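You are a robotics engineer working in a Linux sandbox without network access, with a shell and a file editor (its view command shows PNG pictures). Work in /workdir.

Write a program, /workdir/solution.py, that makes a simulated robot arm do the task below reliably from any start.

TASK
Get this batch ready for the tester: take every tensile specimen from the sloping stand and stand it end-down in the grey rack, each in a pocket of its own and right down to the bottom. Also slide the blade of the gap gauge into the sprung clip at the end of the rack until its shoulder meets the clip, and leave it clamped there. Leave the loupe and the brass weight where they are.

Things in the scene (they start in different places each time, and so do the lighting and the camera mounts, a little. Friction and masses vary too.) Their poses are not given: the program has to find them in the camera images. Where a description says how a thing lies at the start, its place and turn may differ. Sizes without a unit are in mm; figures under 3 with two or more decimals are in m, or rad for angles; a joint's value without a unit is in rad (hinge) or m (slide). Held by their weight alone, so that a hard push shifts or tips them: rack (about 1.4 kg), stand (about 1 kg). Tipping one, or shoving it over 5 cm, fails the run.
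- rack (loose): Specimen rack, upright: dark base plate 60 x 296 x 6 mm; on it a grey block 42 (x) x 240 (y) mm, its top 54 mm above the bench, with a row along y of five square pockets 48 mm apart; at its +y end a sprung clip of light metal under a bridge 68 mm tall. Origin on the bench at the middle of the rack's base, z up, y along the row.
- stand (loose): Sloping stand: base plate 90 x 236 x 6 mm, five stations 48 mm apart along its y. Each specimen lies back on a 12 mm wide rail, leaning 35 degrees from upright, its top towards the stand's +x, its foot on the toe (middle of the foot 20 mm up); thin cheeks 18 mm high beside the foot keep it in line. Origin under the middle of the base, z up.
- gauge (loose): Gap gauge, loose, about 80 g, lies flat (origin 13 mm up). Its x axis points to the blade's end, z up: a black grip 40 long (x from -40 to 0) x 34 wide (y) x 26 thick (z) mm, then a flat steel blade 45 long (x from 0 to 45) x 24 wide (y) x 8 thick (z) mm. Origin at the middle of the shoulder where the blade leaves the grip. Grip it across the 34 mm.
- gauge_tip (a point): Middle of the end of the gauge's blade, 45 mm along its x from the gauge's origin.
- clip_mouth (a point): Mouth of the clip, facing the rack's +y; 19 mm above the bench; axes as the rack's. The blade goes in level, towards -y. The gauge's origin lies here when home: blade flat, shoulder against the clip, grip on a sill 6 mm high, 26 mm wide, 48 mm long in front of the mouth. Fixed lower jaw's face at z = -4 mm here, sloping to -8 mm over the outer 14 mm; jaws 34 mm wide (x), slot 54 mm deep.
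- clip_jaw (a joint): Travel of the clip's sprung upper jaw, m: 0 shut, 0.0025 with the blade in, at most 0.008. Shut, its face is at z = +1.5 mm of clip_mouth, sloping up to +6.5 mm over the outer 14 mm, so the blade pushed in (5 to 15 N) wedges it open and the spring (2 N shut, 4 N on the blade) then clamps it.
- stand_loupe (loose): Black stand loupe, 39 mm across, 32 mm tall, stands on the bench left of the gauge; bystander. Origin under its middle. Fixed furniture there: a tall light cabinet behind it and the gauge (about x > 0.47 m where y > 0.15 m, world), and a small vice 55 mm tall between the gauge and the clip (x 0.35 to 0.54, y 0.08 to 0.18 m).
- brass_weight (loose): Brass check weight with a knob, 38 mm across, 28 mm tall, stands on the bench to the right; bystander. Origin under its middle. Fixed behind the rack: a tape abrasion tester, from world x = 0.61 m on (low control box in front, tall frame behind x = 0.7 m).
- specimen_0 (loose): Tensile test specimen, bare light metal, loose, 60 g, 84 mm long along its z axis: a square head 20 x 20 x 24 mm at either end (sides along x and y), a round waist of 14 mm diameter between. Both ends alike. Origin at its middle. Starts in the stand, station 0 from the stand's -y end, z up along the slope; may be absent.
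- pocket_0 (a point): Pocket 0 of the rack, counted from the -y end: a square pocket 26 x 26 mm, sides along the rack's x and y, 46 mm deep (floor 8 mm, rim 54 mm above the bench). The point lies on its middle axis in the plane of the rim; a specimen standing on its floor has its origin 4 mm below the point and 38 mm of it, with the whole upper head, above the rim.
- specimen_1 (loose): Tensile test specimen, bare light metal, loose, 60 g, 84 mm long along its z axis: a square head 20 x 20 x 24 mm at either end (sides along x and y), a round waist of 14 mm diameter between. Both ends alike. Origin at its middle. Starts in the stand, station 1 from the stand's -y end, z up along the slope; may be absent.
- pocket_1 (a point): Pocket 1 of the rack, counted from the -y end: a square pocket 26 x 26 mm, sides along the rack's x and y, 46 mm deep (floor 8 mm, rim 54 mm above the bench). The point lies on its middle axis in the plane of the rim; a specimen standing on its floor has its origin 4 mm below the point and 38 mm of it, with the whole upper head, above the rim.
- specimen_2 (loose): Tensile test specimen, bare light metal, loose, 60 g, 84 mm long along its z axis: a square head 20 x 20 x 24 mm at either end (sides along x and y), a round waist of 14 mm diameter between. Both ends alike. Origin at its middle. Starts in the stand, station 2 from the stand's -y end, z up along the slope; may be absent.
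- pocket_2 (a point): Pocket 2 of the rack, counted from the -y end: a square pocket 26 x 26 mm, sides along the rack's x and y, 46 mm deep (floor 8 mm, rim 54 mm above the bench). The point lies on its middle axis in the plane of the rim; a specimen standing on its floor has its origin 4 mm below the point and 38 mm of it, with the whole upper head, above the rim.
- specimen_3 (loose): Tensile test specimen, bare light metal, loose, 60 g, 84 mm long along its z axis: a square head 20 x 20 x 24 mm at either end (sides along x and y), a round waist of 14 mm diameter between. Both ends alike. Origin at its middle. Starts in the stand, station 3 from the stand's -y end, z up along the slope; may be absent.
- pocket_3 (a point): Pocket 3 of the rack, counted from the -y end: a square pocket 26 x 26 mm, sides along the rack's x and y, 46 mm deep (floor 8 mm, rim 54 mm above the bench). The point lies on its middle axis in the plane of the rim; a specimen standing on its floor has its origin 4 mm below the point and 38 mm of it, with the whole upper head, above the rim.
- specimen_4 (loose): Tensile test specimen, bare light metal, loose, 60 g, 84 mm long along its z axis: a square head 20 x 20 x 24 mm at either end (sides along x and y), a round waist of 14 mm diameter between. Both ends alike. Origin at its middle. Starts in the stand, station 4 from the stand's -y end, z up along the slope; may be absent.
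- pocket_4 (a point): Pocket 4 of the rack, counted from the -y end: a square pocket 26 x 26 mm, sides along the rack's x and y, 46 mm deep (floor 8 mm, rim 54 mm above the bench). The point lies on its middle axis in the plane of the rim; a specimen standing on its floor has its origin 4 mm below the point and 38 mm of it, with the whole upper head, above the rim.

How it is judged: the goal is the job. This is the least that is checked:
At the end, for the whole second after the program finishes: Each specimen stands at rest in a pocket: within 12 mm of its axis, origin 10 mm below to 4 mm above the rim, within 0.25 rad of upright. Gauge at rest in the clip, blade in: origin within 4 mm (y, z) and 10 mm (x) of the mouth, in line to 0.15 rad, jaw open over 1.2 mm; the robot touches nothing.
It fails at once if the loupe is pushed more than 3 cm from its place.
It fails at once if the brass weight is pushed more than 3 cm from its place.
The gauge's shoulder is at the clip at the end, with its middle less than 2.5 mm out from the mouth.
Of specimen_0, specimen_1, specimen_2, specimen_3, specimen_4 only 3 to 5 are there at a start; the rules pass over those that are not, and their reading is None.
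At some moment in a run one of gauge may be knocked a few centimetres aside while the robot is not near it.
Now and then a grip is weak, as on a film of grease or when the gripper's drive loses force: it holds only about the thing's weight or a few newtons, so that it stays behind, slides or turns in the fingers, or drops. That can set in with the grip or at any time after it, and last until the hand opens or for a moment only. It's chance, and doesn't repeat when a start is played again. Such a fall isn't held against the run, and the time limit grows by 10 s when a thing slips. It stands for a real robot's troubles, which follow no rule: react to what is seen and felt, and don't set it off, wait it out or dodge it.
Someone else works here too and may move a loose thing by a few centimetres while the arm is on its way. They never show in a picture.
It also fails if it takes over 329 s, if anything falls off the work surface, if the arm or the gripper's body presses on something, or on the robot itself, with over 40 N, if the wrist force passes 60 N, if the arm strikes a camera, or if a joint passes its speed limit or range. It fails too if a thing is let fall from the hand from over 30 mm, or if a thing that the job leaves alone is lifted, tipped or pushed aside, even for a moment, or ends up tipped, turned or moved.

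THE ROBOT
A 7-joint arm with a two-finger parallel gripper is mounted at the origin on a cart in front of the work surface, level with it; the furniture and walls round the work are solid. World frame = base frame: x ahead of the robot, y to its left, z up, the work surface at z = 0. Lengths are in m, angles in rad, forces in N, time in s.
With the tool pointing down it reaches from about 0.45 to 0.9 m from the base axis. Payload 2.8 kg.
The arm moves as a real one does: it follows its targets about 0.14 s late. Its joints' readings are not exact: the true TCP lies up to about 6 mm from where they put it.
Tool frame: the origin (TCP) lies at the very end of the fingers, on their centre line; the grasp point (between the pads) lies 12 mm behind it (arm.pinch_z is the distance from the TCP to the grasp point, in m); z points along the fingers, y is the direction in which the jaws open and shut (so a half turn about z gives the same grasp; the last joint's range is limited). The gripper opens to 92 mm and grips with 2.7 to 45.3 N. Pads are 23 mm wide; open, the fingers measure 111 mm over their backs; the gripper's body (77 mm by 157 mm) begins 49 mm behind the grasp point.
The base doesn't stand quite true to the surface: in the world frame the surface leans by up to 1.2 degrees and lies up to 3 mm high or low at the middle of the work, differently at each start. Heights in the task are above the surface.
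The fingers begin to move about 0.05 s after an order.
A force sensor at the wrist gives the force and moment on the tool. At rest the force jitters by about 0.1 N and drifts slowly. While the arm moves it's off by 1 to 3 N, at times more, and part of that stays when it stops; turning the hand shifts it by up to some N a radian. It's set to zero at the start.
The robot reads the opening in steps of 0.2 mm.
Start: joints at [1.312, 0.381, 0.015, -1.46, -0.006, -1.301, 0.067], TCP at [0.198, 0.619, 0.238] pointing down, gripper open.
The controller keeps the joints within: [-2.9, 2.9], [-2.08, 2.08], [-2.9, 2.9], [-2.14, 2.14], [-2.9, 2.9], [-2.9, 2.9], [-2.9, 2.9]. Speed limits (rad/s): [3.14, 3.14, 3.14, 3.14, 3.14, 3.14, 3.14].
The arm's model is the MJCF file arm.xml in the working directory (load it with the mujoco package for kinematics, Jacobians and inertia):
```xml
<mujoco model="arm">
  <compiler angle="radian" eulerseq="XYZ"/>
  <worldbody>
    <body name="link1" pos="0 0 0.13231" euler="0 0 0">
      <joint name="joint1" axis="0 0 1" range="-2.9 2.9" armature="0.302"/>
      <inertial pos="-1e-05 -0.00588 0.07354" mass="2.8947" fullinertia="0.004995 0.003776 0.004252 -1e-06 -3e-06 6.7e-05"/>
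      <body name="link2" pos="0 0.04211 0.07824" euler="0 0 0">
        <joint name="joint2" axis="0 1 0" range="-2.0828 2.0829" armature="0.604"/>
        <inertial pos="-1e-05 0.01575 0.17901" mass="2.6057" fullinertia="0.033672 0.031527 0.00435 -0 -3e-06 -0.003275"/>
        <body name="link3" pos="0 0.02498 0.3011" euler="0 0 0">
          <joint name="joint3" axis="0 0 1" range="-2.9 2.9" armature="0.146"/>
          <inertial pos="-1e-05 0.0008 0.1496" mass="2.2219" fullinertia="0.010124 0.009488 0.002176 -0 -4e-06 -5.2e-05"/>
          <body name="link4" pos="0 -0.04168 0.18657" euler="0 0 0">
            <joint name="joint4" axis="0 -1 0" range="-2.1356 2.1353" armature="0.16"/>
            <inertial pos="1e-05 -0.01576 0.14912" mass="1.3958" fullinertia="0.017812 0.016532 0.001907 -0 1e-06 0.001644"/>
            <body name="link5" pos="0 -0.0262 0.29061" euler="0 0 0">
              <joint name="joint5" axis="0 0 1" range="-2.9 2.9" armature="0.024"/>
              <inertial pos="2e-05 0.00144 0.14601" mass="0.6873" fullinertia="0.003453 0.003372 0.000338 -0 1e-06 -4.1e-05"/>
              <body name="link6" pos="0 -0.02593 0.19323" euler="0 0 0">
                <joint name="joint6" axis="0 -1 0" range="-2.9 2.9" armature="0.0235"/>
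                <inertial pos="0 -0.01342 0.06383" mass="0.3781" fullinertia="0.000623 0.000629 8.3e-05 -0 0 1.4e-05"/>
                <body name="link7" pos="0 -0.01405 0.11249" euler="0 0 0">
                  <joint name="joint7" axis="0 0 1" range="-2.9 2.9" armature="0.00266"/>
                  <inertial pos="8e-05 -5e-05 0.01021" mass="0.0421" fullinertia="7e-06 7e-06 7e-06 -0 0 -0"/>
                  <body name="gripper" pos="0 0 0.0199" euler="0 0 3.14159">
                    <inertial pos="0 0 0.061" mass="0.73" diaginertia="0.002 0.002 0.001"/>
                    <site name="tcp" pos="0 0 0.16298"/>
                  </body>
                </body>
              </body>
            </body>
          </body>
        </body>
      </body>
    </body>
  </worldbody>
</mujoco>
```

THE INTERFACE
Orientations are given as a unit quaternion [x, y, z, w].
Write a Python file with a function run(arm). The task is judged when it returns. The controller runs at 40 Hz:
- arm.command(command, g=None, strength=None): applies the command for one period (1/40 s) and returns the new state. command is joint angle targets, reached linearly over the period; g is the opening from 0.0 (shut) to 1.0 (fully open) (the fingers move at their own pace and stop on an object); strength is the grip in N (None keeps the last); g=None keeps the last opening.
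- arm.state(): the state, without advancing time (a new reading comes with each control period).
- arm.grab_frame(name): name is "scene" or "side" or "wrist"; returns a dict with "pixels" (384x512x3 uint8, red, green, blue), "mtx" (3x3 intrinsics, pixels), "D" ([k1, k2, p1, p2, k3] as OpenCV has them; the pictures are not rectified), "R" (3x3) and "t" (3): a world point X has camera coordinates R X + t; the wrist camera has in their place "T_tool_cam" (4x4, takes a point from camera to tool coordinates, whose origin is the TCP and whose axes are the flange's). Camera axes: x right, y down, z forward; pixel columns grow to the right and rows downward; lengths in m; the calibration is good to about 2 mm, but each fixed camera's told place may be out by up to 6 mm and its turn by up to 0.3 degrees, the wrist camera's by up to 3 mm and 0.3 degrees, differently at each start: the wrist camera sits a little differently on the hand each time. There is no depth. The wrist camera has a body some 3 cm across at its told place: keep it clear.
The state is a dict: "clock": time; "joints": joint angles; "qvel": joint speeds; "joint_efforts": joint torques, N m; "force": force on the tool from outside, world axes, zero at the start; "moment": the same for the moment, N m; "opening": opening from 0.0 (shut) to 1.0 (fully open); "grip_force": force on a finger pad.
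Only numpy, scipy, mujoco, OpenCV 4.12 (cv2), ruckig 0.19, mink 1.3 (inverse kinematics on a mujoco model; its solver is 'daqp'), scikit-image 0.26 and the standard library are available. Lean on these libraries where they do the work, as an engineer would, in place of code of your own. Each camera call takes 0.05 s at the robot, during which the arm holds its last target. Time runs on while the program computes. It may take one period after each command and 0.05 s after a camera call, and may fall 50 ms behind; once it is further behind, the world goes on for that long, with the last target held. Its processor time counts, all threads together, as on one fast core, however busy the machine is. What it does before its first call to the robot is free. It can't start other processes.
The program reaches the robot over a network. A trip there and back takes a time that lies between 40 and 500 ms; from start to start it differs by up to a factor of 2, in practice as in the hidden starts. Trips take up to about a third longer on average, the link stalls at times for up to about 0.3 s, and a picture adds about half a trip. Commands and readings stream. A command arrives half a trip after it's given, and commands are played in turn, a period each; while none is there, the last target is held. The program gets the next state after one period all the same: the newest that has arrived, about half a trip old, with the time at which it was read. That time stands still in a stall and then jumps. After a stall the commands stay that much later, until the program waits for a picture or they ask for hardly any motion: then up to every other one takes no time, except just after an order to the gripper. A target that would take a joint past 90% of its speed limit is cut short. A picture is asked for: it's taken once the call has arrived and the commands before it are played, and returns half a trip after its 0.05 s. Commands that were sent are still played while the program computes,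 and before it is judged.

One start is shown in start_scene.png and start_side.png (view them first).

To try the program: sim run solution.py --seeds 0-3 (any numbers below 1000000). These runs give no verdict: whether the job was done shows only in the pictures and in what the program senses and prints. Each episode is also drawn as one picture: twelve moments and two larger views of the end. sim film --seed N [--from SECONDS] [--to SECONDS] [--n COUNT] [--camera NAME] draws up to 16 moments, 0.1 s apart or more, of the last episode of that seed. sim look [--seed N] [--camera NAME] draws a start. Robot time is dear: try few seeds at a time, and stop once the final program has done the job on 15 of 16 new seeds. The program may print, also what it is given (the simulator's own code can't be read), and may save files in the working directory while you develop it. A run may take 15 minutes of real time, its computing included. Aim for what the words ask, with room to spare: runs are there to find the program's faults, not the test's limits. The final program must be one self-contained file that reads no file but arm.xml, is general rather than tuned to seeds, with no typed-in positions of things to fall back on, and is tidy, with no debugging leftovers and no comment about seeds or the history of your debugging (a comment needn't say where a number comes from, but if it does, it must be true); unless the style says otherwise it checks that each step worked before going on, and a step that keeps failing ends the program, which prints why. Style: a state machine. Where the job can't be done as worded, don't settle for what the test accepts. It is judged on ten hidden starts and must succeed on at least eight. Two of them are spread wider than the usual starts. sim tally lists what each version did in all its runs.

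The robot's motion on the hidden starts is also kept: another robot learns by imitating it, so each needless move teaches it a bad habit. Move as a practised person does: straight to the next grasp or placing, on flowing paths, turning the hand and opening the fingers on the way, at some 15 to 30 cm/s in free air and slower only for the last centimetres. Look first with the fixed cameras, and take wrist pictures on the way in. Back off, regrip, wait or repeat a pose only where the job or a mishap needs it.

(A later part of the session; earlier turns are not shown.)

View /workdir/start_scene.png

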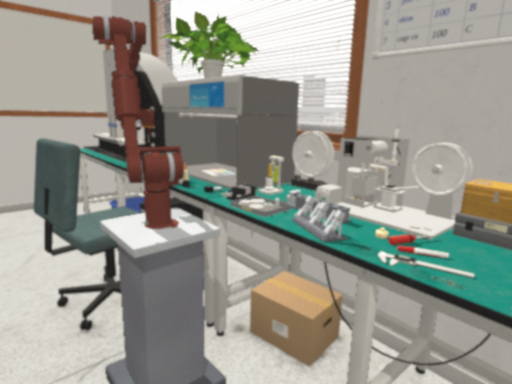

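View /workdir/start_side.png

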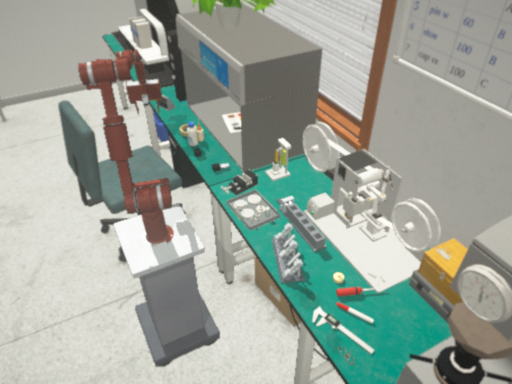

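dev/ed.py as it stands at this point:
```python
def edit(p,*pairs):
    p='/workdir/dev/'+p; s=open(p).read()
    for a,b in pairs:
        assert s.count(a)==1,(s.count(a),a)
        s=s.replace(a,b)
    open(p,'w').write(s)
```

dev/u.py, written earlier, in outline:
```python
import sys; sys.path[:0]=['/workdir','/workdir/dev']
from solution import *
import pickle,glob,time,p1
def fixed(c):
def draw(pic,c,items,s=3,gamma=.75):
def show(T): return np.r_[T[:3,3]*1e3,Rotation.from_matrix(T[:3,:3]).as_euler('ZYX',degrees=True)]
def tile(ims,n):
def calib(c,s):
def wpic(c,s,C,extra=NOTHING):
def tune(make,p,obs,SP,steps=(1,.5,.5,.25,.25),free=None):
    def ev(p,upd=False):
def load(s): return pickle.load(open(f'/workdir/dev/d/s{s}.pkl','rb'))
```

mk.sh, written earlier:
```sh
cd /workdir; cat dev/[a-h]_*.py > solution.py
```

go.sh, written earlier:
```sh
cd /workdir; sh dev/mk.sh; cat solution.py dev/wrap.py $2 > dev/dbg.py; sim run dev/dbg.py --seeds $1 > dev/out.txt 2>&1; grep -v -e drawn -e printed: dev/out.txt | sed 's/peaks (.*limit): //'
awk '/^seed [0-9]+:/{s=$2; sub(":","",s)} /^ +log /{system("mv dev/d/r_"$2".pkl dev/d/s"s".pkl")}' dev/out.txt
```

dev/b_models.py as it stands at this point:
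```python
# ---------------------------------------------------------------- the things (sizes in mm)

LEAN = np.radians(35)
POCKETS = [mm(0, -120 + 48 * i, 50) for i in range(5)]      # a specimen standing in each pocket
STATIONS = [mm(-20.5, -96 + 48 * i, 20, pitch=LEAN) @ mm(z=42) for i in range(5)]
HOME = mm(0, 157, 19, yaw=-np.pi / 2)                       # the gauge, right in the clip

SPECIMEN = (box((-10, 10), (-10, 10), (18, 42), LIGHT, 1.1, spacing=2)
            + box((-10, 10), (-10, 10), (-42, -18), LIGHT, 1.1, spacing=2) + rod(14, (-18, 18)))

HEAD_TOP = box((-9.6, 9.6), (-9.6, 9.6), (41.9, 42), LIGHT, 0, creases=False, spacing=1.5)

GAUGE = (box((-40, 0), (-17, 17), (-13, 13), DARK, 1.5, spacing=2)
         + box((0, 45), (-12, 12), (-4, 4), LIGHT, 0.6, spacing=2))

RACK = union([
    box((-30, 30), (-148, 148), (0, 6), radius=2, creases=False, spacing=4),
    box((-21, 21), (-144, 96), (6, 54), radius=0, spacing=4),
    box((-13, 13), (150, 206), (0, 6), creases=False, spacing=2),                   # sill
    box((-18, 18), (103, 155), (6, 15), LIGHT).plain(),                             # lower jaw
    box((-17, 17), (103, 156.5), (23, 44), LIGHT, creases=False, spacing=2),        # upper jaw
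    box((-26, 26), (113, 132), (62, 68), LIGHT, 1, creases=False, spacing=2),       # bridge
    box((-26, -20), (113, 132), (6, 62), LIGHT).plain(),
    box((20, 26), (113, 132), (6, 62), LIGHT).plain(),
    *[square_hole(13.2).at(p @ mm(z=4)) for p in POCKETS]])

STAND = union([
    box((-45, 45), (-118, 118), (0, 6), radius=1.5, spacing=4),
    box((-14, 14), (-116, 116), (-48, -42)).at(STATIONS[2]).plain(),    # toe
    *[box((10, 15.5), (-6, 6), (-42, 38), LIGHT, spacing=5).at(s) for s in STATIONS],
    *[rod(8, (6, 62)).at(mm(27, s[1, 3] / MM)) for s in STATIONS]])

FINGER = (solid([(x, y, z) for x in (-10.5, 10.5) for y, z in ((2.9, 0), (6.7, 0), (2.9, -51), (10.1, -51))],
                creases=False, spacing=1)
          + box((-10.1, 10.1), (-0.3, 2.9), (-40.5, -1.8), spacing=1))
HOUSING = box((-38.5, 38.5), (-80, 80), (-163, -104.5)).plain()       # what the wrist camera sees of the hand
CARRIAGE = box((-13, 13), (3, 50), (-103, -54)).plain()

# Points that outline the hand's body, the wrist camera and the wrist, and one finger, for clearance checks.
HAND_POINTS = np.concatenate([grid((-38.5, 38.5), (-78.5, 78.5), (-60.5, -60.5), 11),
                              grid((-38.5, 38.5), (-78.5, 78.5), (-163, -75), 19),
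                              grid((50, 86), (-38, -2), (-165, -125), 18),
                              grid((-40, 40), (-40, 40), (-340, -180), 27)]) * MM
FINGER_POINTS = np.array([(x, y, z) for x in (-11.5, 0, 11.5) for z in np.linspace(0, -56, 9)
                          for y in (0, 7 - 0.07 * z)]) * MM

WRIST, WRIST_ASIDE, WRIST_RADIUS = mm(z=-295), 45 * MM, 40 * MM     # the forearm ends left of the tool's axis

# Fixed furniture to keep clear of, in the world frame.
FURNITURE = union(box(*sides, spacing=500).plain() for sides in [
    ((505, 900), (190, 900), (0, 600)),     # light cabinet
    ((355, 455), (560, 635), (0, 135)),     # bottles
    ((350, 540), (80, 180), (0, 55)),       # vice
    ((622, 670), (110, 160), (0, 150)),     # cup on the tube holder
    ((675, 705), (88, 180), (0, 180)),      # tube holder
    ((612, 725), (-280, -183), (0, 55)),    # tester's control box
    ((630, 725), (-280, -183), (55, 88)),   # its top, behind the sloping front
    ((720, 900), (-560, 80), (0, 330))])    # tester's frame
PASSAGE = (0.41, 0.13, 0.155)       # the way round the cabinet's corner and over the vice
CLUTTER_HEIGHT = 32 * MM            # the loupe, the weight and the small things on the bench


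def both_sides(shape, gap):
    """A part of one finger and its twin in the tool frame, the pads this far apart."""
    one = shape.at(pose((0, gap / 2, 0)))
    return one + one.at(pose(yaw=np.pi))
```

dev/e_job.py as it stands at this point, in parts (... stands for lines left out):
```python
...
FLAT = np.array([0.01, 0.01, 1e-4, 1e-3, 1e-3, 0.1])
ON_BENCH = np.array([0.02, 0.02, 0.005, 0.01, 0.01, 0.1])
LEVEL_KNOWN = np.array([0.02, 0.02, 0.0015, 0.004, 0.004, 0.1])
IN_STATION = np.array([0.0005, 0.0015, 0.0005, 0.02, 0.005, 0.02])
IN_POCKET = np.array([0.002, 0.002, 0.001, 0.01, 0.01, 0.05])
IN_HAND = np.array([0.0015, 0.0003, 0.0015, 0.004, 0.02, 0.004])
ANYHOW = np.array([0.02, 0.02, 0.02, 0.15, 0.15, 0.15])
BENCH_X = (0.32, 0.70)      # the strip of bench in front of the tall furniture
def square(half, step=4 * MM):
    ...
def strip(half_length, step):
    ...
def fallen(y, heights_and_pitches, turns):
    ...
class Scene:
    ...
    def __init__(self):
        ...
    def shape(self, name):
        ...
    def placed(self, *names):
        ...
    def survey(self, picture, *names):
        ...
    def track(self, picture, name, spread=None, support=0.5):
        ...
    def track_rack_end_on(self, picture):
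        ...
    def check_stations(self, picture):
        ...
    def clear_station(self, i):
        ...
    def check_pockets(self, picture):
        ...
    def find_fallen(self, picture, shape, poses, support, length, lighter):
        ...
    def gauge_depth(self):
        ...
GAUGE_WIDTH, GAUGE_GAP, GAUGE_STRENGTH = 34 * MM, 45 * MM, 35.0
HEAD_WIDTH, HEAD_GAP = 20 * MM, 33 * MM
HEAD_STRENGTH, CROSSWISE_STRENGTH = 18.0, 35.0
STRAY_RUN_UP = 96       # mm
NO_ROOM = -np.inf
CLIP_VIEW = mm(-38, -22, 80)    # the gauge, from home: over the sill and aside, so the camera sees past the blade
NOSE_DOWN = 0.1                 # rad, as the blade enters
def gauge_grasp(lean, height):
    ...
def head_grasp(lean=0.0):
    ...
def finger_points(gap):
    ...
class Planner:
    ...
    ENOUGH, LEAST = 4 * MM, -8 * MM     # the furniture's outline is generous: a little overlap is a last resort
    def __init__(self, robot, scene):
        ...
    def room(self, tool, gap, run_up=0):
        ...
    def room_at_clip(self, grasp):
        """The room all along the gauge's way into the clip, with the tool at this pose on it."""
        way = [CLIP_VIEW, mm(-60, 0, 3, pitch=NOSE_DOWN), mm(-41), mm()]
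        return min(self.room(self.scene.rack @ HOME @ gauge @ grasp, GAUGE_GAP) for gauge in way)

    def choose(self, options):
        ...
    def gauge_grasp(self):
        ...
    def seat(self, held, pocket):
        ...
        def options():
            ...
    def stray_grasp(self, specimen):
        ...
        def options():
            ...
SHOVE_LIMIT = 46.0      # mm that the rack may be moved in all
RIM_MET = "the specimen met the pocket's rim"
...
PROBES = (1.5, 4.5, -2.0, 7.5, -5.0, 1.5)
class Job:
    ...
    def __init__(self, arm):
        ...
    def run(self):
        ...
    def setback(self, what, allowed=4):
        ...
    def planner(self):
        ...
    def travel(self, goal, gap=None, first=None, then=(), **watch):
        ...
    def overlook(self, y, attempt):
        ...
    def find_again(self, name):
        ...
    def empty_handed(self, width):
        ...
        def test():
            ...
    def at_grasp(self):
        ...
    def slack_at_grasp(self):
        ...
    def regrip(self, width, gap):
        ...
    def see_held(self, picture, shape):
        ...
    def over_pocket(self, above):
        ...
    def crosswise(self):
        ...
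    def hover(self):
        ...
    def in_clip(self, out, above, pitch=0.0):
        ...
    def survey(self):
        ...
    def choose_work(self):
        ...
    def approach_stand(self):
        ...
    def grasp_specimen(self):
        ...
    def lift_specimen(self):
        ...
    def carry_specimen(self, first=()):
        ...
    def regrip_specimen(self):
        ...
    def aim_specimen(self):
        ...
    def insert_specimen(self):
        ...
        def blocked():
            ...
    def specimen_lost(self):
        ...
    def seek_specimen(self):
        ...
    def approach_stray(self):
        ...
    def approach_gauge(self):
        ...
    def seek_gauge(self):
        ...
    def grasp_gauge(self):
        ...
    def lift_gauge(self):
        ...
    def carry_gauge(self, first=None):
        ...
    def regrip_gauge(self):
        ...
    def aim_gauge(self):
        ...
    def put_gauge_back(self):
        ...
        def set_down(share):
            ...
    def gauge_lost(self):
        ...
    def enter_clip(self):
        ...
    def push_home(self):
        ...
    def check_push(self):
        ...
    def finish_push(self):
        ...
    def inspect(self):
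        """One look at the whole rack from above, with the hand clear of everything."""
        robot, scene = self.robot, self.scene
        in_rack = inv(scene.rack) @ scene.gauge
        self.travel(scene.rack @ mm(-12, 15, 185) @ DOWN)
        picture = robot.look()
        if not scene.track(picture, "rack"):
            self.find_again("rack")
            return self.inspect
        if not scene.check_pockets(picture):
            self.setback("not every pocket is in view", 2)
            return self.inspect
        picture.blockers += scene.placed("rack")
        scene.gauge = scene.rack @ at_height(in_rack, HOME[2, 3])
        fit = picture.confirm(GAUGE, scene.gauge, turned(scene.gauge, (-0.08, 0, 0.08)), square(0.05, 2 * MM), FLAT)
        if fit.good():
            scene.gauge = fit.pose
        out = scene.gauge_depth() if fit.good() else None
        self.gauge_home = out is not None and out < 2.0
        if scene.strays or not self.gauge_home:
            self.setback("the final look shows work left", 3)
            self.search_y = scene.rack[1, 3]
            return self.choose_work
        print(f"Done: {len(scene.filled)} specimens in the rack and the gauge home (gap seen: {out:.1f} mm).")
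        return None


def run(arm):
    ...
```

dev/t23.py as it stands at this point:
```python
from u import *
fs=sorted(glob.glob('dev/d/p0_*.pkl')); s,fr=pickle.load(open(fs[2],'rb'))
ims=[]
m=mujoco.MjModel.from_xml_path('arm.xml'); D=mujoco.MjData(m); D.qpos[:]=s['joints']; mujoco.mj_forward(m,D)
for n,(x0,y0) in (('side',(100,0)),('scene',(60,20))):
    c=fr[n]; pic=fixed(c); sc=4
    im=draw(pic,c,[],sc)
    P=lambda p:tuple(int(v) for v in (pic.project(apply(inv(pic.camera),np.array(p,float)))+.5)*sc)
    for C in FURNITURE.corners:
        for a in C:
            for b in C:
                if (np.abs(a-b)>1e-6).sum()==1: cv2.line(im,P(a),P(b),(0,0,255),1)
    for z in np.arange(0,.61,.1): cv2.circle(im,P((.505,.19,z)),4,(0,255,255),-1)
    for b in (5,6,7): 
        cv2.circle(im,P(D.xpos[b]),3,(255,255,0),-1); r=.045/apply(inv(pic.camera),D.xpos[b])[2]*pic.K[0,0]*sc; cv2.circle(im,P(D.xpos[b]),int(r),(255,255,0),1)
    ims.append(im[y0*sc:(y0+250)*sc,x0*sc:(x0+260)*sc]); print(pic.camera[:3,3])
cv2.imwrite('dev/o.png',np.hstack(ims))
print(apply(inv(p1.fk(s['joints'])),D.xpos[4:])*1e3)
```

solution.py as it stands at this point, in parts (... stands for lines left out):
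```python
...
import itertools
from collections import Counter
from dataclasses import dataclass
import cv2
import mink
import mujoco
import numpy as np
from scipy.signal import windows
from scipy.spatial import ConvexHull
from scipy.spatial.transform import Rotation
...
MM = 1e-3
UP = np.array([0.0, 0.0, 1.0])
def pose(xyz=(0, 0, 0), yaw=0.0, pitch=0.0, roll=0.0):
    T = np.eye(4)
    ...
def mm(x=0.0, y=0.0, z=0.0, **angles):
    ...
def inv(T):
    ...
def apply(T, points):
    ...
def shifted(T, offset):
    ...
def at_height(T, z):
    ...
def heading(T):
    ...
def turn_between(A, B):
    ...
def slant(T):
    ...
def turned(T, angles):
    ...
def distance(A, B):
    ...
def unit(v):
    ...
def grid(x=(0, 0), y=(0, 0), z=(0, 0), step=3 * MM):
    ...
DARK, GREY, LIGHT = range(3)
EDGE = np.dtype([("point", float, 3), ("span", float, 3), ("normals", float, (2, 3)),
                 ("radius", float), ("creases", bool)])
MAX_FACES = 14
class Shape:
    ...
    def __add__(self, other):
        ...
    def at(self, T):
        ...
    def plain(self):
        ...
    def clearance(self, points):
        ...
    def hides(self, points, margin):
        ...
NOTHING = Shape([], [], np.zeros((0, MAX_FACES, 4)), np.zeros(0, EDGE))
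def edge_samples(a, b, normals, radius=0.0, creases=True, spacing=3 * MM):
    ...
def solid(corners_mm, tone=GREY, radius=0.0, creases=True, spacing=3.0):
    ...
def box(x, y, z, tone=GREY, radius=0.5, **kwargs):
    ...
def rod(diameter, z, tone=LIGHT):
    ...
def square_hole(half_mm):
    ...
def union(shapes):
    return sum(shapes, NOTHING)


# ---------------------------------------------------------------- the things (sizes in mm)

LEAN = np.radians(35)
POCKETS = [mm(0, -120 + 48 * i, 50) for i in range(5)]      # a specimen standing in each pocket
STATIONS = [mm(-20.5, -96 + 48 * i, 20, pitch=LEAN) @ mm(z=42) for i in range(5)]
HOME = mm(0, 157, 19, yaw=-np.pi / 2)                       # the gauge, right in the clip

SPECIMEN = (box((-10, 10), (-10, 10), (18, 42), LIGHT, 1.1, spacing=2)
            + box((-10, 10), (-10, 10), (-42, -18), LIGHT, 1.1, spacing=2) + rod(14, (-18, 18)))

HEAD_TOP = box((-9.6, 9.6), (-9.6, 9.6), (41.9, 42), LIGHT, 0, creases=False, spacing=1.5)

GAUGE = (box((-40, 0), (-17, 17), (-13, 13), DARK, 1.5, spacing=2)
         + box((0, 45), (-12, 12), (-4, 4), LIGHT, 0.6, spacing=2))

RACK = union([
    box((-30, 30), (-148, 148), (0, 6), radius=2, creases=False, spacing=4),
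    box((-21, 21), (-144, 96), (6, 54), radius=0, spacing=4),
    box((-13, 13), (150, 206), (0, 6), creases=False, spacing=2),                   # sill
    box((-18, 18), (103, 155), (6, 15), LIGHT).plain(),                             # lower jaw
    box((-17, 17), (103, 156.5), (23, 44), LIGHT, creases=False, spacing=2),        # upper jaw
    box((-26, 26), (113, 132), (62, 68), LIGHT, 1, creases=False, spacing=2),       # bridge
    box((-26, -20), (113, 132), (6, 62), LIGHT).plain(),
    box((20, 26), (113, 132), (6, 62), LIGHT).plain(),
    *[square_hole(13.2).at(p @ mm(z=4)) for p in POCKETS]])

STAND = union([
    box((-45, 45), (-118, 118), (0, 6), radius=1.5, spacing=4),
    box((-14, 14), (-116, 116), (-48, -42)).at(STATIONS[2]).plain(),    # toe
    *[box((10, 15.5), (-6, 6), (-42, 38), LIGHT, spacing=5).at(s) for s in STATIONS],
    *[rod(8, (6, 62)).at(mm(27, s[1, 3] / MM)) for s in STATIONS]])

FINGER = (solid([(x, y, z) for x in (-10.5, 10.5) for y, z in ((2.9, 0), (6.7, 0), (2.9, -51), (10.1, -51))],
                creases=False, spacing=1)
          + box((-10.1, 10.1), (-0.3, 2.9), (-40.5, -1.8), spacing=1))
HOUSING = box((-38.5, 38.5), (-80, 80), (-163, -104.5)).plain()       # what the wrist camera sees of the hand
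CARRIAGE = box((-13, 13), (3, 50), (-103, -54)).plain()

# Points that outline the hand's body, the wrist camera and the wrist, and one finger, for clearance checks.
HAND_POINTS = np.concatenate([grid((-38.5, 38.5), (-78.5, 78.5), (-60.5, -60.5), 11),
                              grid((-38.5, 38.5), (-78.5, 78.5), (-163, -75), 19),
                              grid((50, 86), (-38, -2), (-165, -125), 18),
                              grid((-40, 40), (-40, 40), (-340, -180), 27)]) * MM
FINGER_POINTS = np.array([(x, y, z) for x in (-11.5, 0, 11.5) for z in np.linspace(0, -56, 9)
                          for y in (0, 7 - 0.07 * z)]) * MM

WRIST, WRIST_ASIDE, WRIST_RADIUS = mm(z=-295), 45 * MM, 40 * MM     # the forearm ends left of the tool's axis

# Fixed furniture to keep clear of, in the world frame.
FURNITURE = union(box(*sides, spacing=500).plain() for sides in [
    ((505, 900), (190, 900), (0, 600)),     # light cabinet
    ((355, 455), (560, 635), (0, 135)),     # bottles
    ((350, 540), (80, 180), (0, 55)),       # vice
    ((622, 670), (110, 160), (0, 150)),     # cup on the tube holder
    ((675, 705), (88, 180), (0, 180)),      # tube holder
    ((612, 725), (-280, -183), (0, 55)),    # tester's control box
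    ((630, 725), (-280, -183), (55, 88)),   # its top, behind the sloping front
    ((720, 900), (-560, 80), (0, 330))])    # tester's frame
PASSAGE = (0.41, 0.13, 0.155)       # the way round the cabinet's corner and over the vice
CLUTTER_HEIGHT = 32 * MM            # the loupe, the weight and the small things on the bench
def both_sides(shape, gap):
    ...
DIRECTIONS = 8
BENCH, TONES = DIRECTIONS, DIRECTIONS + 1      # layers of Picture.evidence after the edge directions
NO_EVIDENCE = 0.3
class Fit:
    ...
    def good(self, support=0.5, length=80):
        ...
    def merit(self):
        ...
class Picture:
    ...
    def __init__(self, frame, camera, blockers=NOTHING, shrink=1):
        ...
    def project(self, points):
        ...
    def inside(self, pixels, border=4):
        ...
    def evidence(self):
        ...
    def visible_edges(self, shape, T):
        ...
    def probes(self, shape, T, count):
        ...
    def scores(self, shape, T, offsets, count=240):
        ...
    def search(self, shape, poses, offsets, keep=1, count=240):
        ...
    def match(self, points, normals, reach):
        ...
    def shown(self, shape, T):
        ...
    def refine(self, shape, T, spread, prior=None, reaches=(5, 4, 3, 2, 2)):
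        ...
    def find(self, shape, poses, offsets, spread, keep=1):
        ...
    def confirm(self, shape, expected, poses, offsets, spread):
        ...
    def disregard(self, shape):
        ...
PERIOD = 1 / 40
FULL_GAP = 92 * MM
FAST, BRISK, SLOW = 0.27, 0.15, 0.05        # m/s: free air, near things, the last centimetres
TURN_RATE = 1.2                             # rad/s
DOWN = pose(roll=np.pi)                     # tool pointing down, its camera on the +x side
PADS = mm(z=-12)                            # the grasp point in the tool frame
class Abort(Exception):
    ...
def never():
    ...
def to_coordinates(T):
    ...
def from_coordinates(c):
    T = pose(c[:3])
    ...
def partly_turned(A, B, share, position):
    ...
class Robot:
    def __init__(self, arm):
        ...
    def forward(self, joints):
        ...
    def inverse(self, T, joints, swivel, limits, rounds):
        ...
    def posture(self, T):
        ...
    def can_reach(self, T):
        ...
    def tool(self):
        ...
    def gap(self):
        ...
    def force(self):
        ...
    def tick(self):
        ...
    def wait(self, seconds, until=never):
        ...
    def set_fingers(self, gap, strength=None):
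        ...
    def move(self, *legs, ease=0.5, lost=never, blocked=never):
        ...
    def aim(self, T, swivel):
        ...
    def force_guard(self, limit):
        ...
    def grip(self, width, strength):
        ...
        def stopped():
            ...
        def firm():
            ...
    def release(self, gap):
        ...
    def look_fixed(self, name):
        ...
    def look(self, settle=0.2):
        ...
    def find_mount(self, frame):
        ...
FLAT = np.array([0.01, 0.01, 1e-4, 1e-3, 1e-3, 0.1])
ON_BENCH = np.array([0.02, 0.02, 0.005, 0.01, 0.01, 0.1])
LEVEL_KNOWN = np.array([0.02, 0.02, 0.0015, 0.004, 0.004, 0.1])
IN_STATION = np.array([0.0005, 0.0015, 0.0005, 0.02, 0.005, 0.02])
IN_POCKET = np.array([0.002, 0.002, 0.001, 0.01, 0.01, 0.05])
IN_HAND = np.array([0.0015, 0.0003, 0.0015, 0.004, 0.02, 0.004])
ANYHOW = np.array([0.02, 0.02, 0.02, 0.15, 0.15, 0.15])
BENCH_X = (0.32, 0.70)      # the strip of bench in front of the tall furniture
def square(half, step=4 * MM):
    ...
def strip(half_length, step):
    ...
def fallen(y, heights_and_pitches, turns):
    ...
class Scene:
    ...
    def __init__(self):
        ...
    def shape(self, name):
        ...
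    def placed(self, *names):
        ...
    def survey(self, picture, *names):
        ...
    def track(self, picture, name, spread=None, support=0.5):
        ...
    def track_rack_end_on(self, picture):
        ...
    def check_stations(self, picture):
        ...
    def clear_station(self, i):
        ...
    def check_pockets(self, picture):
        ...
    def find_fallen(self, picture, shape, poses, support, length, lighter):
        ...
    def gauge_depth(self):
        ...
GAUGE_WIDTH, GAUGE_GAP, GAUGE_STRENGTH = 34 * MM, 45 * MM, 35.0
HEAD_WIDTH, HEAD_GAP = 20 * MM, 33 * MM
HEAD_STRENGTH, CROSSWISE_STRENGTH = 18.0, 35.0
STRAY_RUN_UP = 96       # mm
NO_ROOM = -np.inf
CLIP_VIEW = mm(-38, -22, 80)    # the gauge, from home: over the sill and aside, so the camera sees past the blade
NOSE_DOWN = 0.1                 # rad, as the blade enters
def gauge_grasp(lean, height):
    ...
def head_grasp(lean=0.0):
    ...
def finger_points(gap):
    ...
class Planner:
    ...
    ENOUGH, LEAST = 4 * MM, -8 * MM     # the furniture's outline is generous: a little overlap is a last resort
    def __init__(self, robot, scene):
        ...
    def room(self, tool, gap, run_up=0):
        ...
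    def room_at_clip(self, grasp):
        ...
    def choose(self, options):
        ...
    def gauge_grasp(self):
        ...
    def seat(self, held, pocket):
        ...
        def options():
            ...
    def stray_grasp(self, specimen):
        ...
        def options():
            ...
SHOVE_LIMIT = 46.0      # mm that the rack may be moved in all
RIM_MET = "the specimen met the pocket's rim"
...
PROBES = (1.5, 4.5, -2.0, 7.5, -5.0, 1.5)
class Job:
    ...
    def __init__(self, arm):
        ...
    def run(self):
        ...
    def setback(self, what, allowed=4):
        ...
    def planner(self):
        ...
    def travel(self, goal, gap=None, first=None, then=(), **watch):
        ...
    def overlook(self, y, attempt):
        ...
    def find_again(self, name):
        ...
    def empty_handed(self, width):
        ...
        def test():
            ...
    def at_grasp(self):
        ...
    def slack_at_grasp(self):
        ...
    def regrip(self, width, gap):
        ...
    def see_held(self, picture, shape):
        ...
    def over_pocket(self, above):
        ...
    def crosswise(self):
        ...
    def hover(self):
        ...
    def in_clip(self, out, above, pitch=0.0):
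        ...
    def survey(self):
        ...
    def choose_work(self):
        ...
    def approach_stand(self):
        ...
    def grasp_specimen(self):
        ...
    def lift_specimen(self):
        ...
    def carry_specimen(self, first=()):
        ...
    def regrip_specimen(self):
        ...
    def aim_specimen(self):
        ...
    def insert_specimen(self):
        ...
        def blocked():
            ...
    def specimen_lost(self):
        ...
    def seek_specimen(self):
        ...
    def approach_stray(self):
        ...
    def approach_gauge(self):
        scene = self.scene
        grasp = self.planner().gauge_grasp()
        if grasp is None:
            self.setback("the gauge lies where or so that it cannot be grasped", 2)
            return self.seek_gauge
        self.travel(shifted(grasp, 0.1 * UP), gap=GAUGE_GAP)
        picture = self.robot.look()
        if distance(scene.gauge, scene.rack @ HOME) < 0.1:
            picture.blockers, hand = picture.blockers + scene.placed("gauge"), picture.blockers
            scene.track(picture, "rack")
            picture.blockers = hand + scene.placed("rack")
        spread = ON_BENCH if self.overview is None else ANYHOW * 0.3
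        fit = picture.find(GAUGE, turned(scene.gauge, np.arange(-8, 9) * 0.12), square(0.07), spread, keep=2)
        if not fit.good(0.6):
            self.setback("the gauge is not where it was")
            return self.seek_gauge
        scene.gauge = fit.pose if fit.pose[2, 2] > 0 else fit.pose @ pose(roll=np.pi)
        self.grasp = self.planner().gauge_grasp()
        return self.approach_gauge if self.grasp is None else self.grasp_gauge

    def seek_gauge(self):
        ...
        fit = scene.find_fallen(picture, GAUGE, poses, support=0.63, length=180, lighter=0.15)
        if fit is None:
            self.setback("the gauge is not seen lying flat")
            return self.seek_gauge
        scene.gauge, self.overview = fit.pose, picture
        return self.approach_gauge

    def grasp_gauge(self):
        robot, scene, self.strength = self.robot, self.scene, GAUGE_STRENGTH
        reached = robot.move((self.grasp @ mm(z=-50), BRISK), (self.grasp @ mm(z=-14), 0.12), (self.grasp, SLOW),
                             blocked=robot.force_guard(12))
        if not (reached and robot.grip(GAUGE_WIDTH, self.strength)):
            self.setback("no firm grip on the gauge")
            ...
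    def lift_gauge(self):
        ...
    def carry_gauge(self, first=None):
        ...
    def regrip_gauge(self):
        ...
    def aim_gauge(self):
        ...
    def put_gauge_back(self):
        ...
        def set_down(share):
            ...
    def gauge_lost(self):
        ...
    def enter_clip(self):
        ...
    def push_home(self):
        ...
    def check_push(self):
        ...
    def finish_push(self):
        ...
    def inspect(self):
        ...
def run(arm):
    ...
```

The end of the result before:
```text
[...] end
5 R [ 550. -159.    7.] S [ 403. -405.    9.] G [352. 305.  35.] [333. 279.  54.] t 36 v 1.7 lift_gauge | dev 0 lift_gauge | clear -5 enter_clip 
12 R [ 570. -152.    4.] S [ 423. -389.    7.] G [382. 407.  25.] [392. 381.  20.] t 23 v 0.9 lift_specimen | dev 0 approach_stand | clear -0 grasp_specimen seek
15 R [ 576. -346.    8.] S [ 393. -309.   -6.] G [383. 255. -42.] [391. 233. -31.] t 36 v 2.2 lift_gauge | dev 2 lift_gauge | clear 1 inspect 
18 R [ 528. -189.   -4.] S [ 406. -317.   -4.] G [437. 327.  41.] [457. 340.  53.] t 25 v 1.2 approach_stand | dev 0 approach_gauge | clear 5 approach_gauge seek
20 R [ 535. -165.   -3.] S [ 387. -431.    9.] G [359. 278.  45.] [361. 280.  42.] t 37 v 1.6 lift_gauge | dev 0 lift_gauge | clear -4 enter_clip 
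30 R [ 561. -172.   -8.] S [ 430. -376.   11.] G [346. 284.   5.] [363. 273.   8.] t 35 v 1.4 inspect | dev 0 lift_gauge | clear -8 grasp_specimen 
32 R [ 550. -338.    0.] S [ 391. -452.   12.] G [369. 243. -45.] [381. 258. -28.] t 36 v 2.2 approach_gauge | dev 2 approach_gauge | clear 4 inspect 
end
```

```bash
cd /workdir && python - <<'E'
import sys; sys.path.insert(0,'dev')
from ed import edit
edit('b_models.py',
("""    ((350, 540), (80, 180), (0, 55)),       # vice
    ((622, 670), (110, 160), (0, 150)),     # cup on the tube holder
""","""    ((350, 470), (80, 180), (0, 55)),       # vice, which stands askew: near half
    ((470, 540), (93, 180), (0, 55)),       # far half
    ((630, 666), (112, 158), (0, 86)),      # cup on the tube holder
    ((646, 666), (122, 150), (86, 150)),    # rod in the cup
"""))
edit('e_job.py',("out is not None and out < 2.0","out is not None and out < 1.2"),
("""        way = [CLIP_VIEW, mm(-60, 0, 3, pitch=NOSE_DOWN), mm(-41), mm()]
        return min(self.room(self.scene.rack @ HOME @ gauge @ grasp, GAUGE_GAP) for gauge in way)
""","""        home, way = self.scene.rack @ HOME, [CLIP_VIEW, mm(-60, 0, 3, pitch=NOSE_DOWN), mm(-41)]
        return min(self.room(home @ grasp, GAUGE_GAP), *(self.room(home @ T @ grasp, GAUGE_WIDTH) for T in way))
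"""))
E
sh dev/mk.sh; sed -i "s/(('side',(100,0)),('scene',(60,20)))/(('side',(250,90)),('scene',(240,70)))/; s/for z in np.arange(0,.61,.1).*/for z in np.arange(0,.41,.1):\n        for y in (-.2,-.3,-.4,-.5): cv2.circle(im,P((.72,y,z)),4,(0,255,255),-1)/" dev/t23.py; python dev/t23.py >/dev/null
```

View /workdir/dev/o.png

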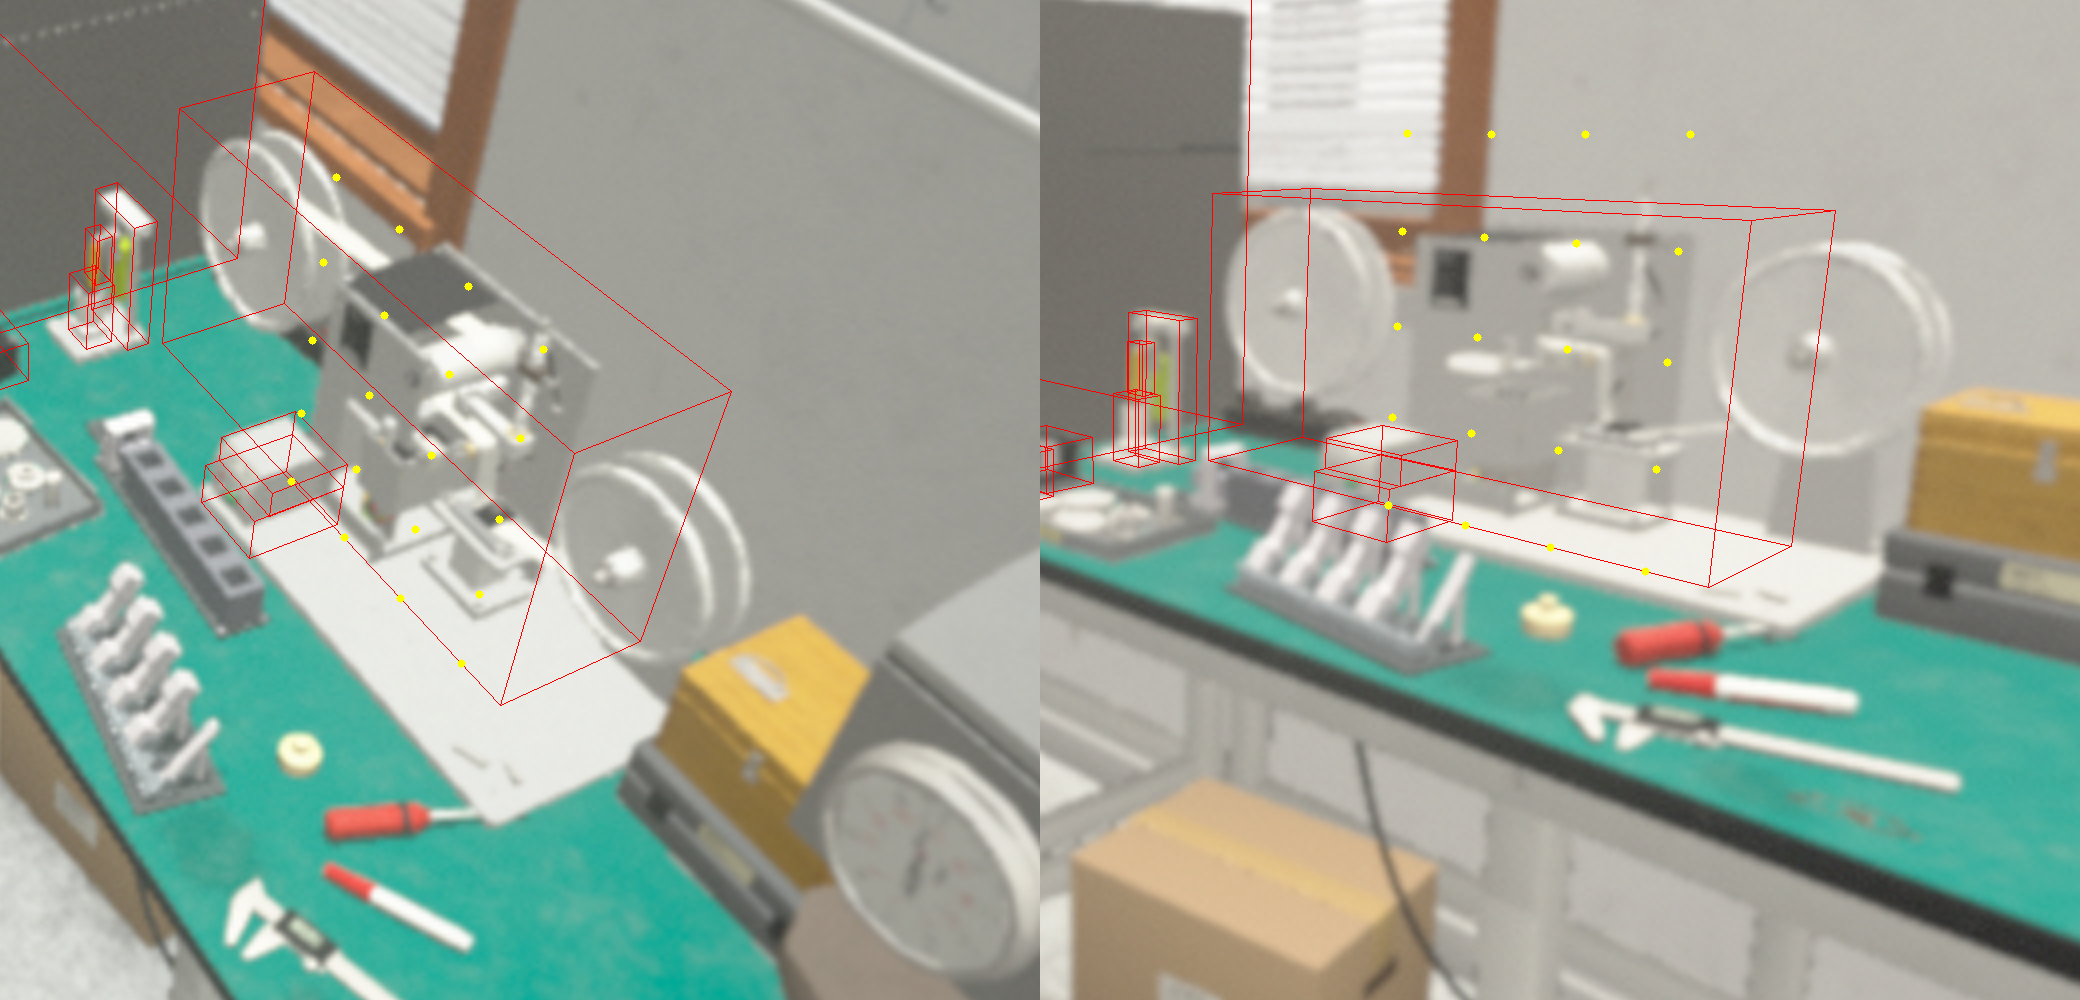

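```bash
cd /workdir && sed -i 's/((720, 900), (-560, 80), (0, 330))/((720, 900), (-700, 80), (0, 330))/' dev/b_models.py && sh dev/mk.sh && awk 'length>120' solution.py; (for i in 1 2 3 4; do python dev/kin.py $i 40 > /tmp/k$i & done; wait); cat /tmp/k[1-4] | grep -E "seek|times|room|Error"; sh dev/go.sh 100,102; python - <<'E'
import sys; sys.path.insert(0,'dev')
from u import *
for s in (100,102):
    print([show(n[3]['held']) for n in load(s)['notes'] if n[0]=='grasp_gauge'])
E
```

```text
18 R [ 528. -189.   -4.] S [ 406. -317.   -4.] G [437. 327.  41.] [457. 340.  53.] t 25 v 1.2 approach_stand | dev 0 approach_gauge | clear 5 approach_gauge seek
seed 100: ran (52.03 s, 1.96 s of it while the program computed)
  {'wrist_N': 6.28, 'joint_speed': 0.49}; upsets: ['gauge knocked at 18.3 s']
    15.3 s: the grip went slack
      push: shoved 2.0 gauge [0.5, 1.5, -0.1, -0.0, -0.1, -0.1] F [ 0.5  2.1 -2.7]
    Done: 4 specimens in the rack and the gauge home (gap seen: -1.5 mm).
    log 1799222698.749
seed 102: ran (50.24 s, 2.07 s of it while the program computed)
  {'wrist_N': 6.65, 'joint_speed': 0.45}; upsets: ['rack was moved 26 mm at 3.9 s']
      push: shoved 3.1 gauge [-0.5, -2.2, 0.3, 0.2, -0.0, -0.3] F [-0.6 -0.2 -4.1]
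    Done: 4 specimens in the rack and the gauge home (gap seen: -1.2 mm).
    log 1799222689.582
2 run
[array([  18.42,    0.  ,   -1.53,    0.  ,  -10.31, -180.  ])]
[array([  20.,    0.,   -5.,    0.,    0., -180.])]
```

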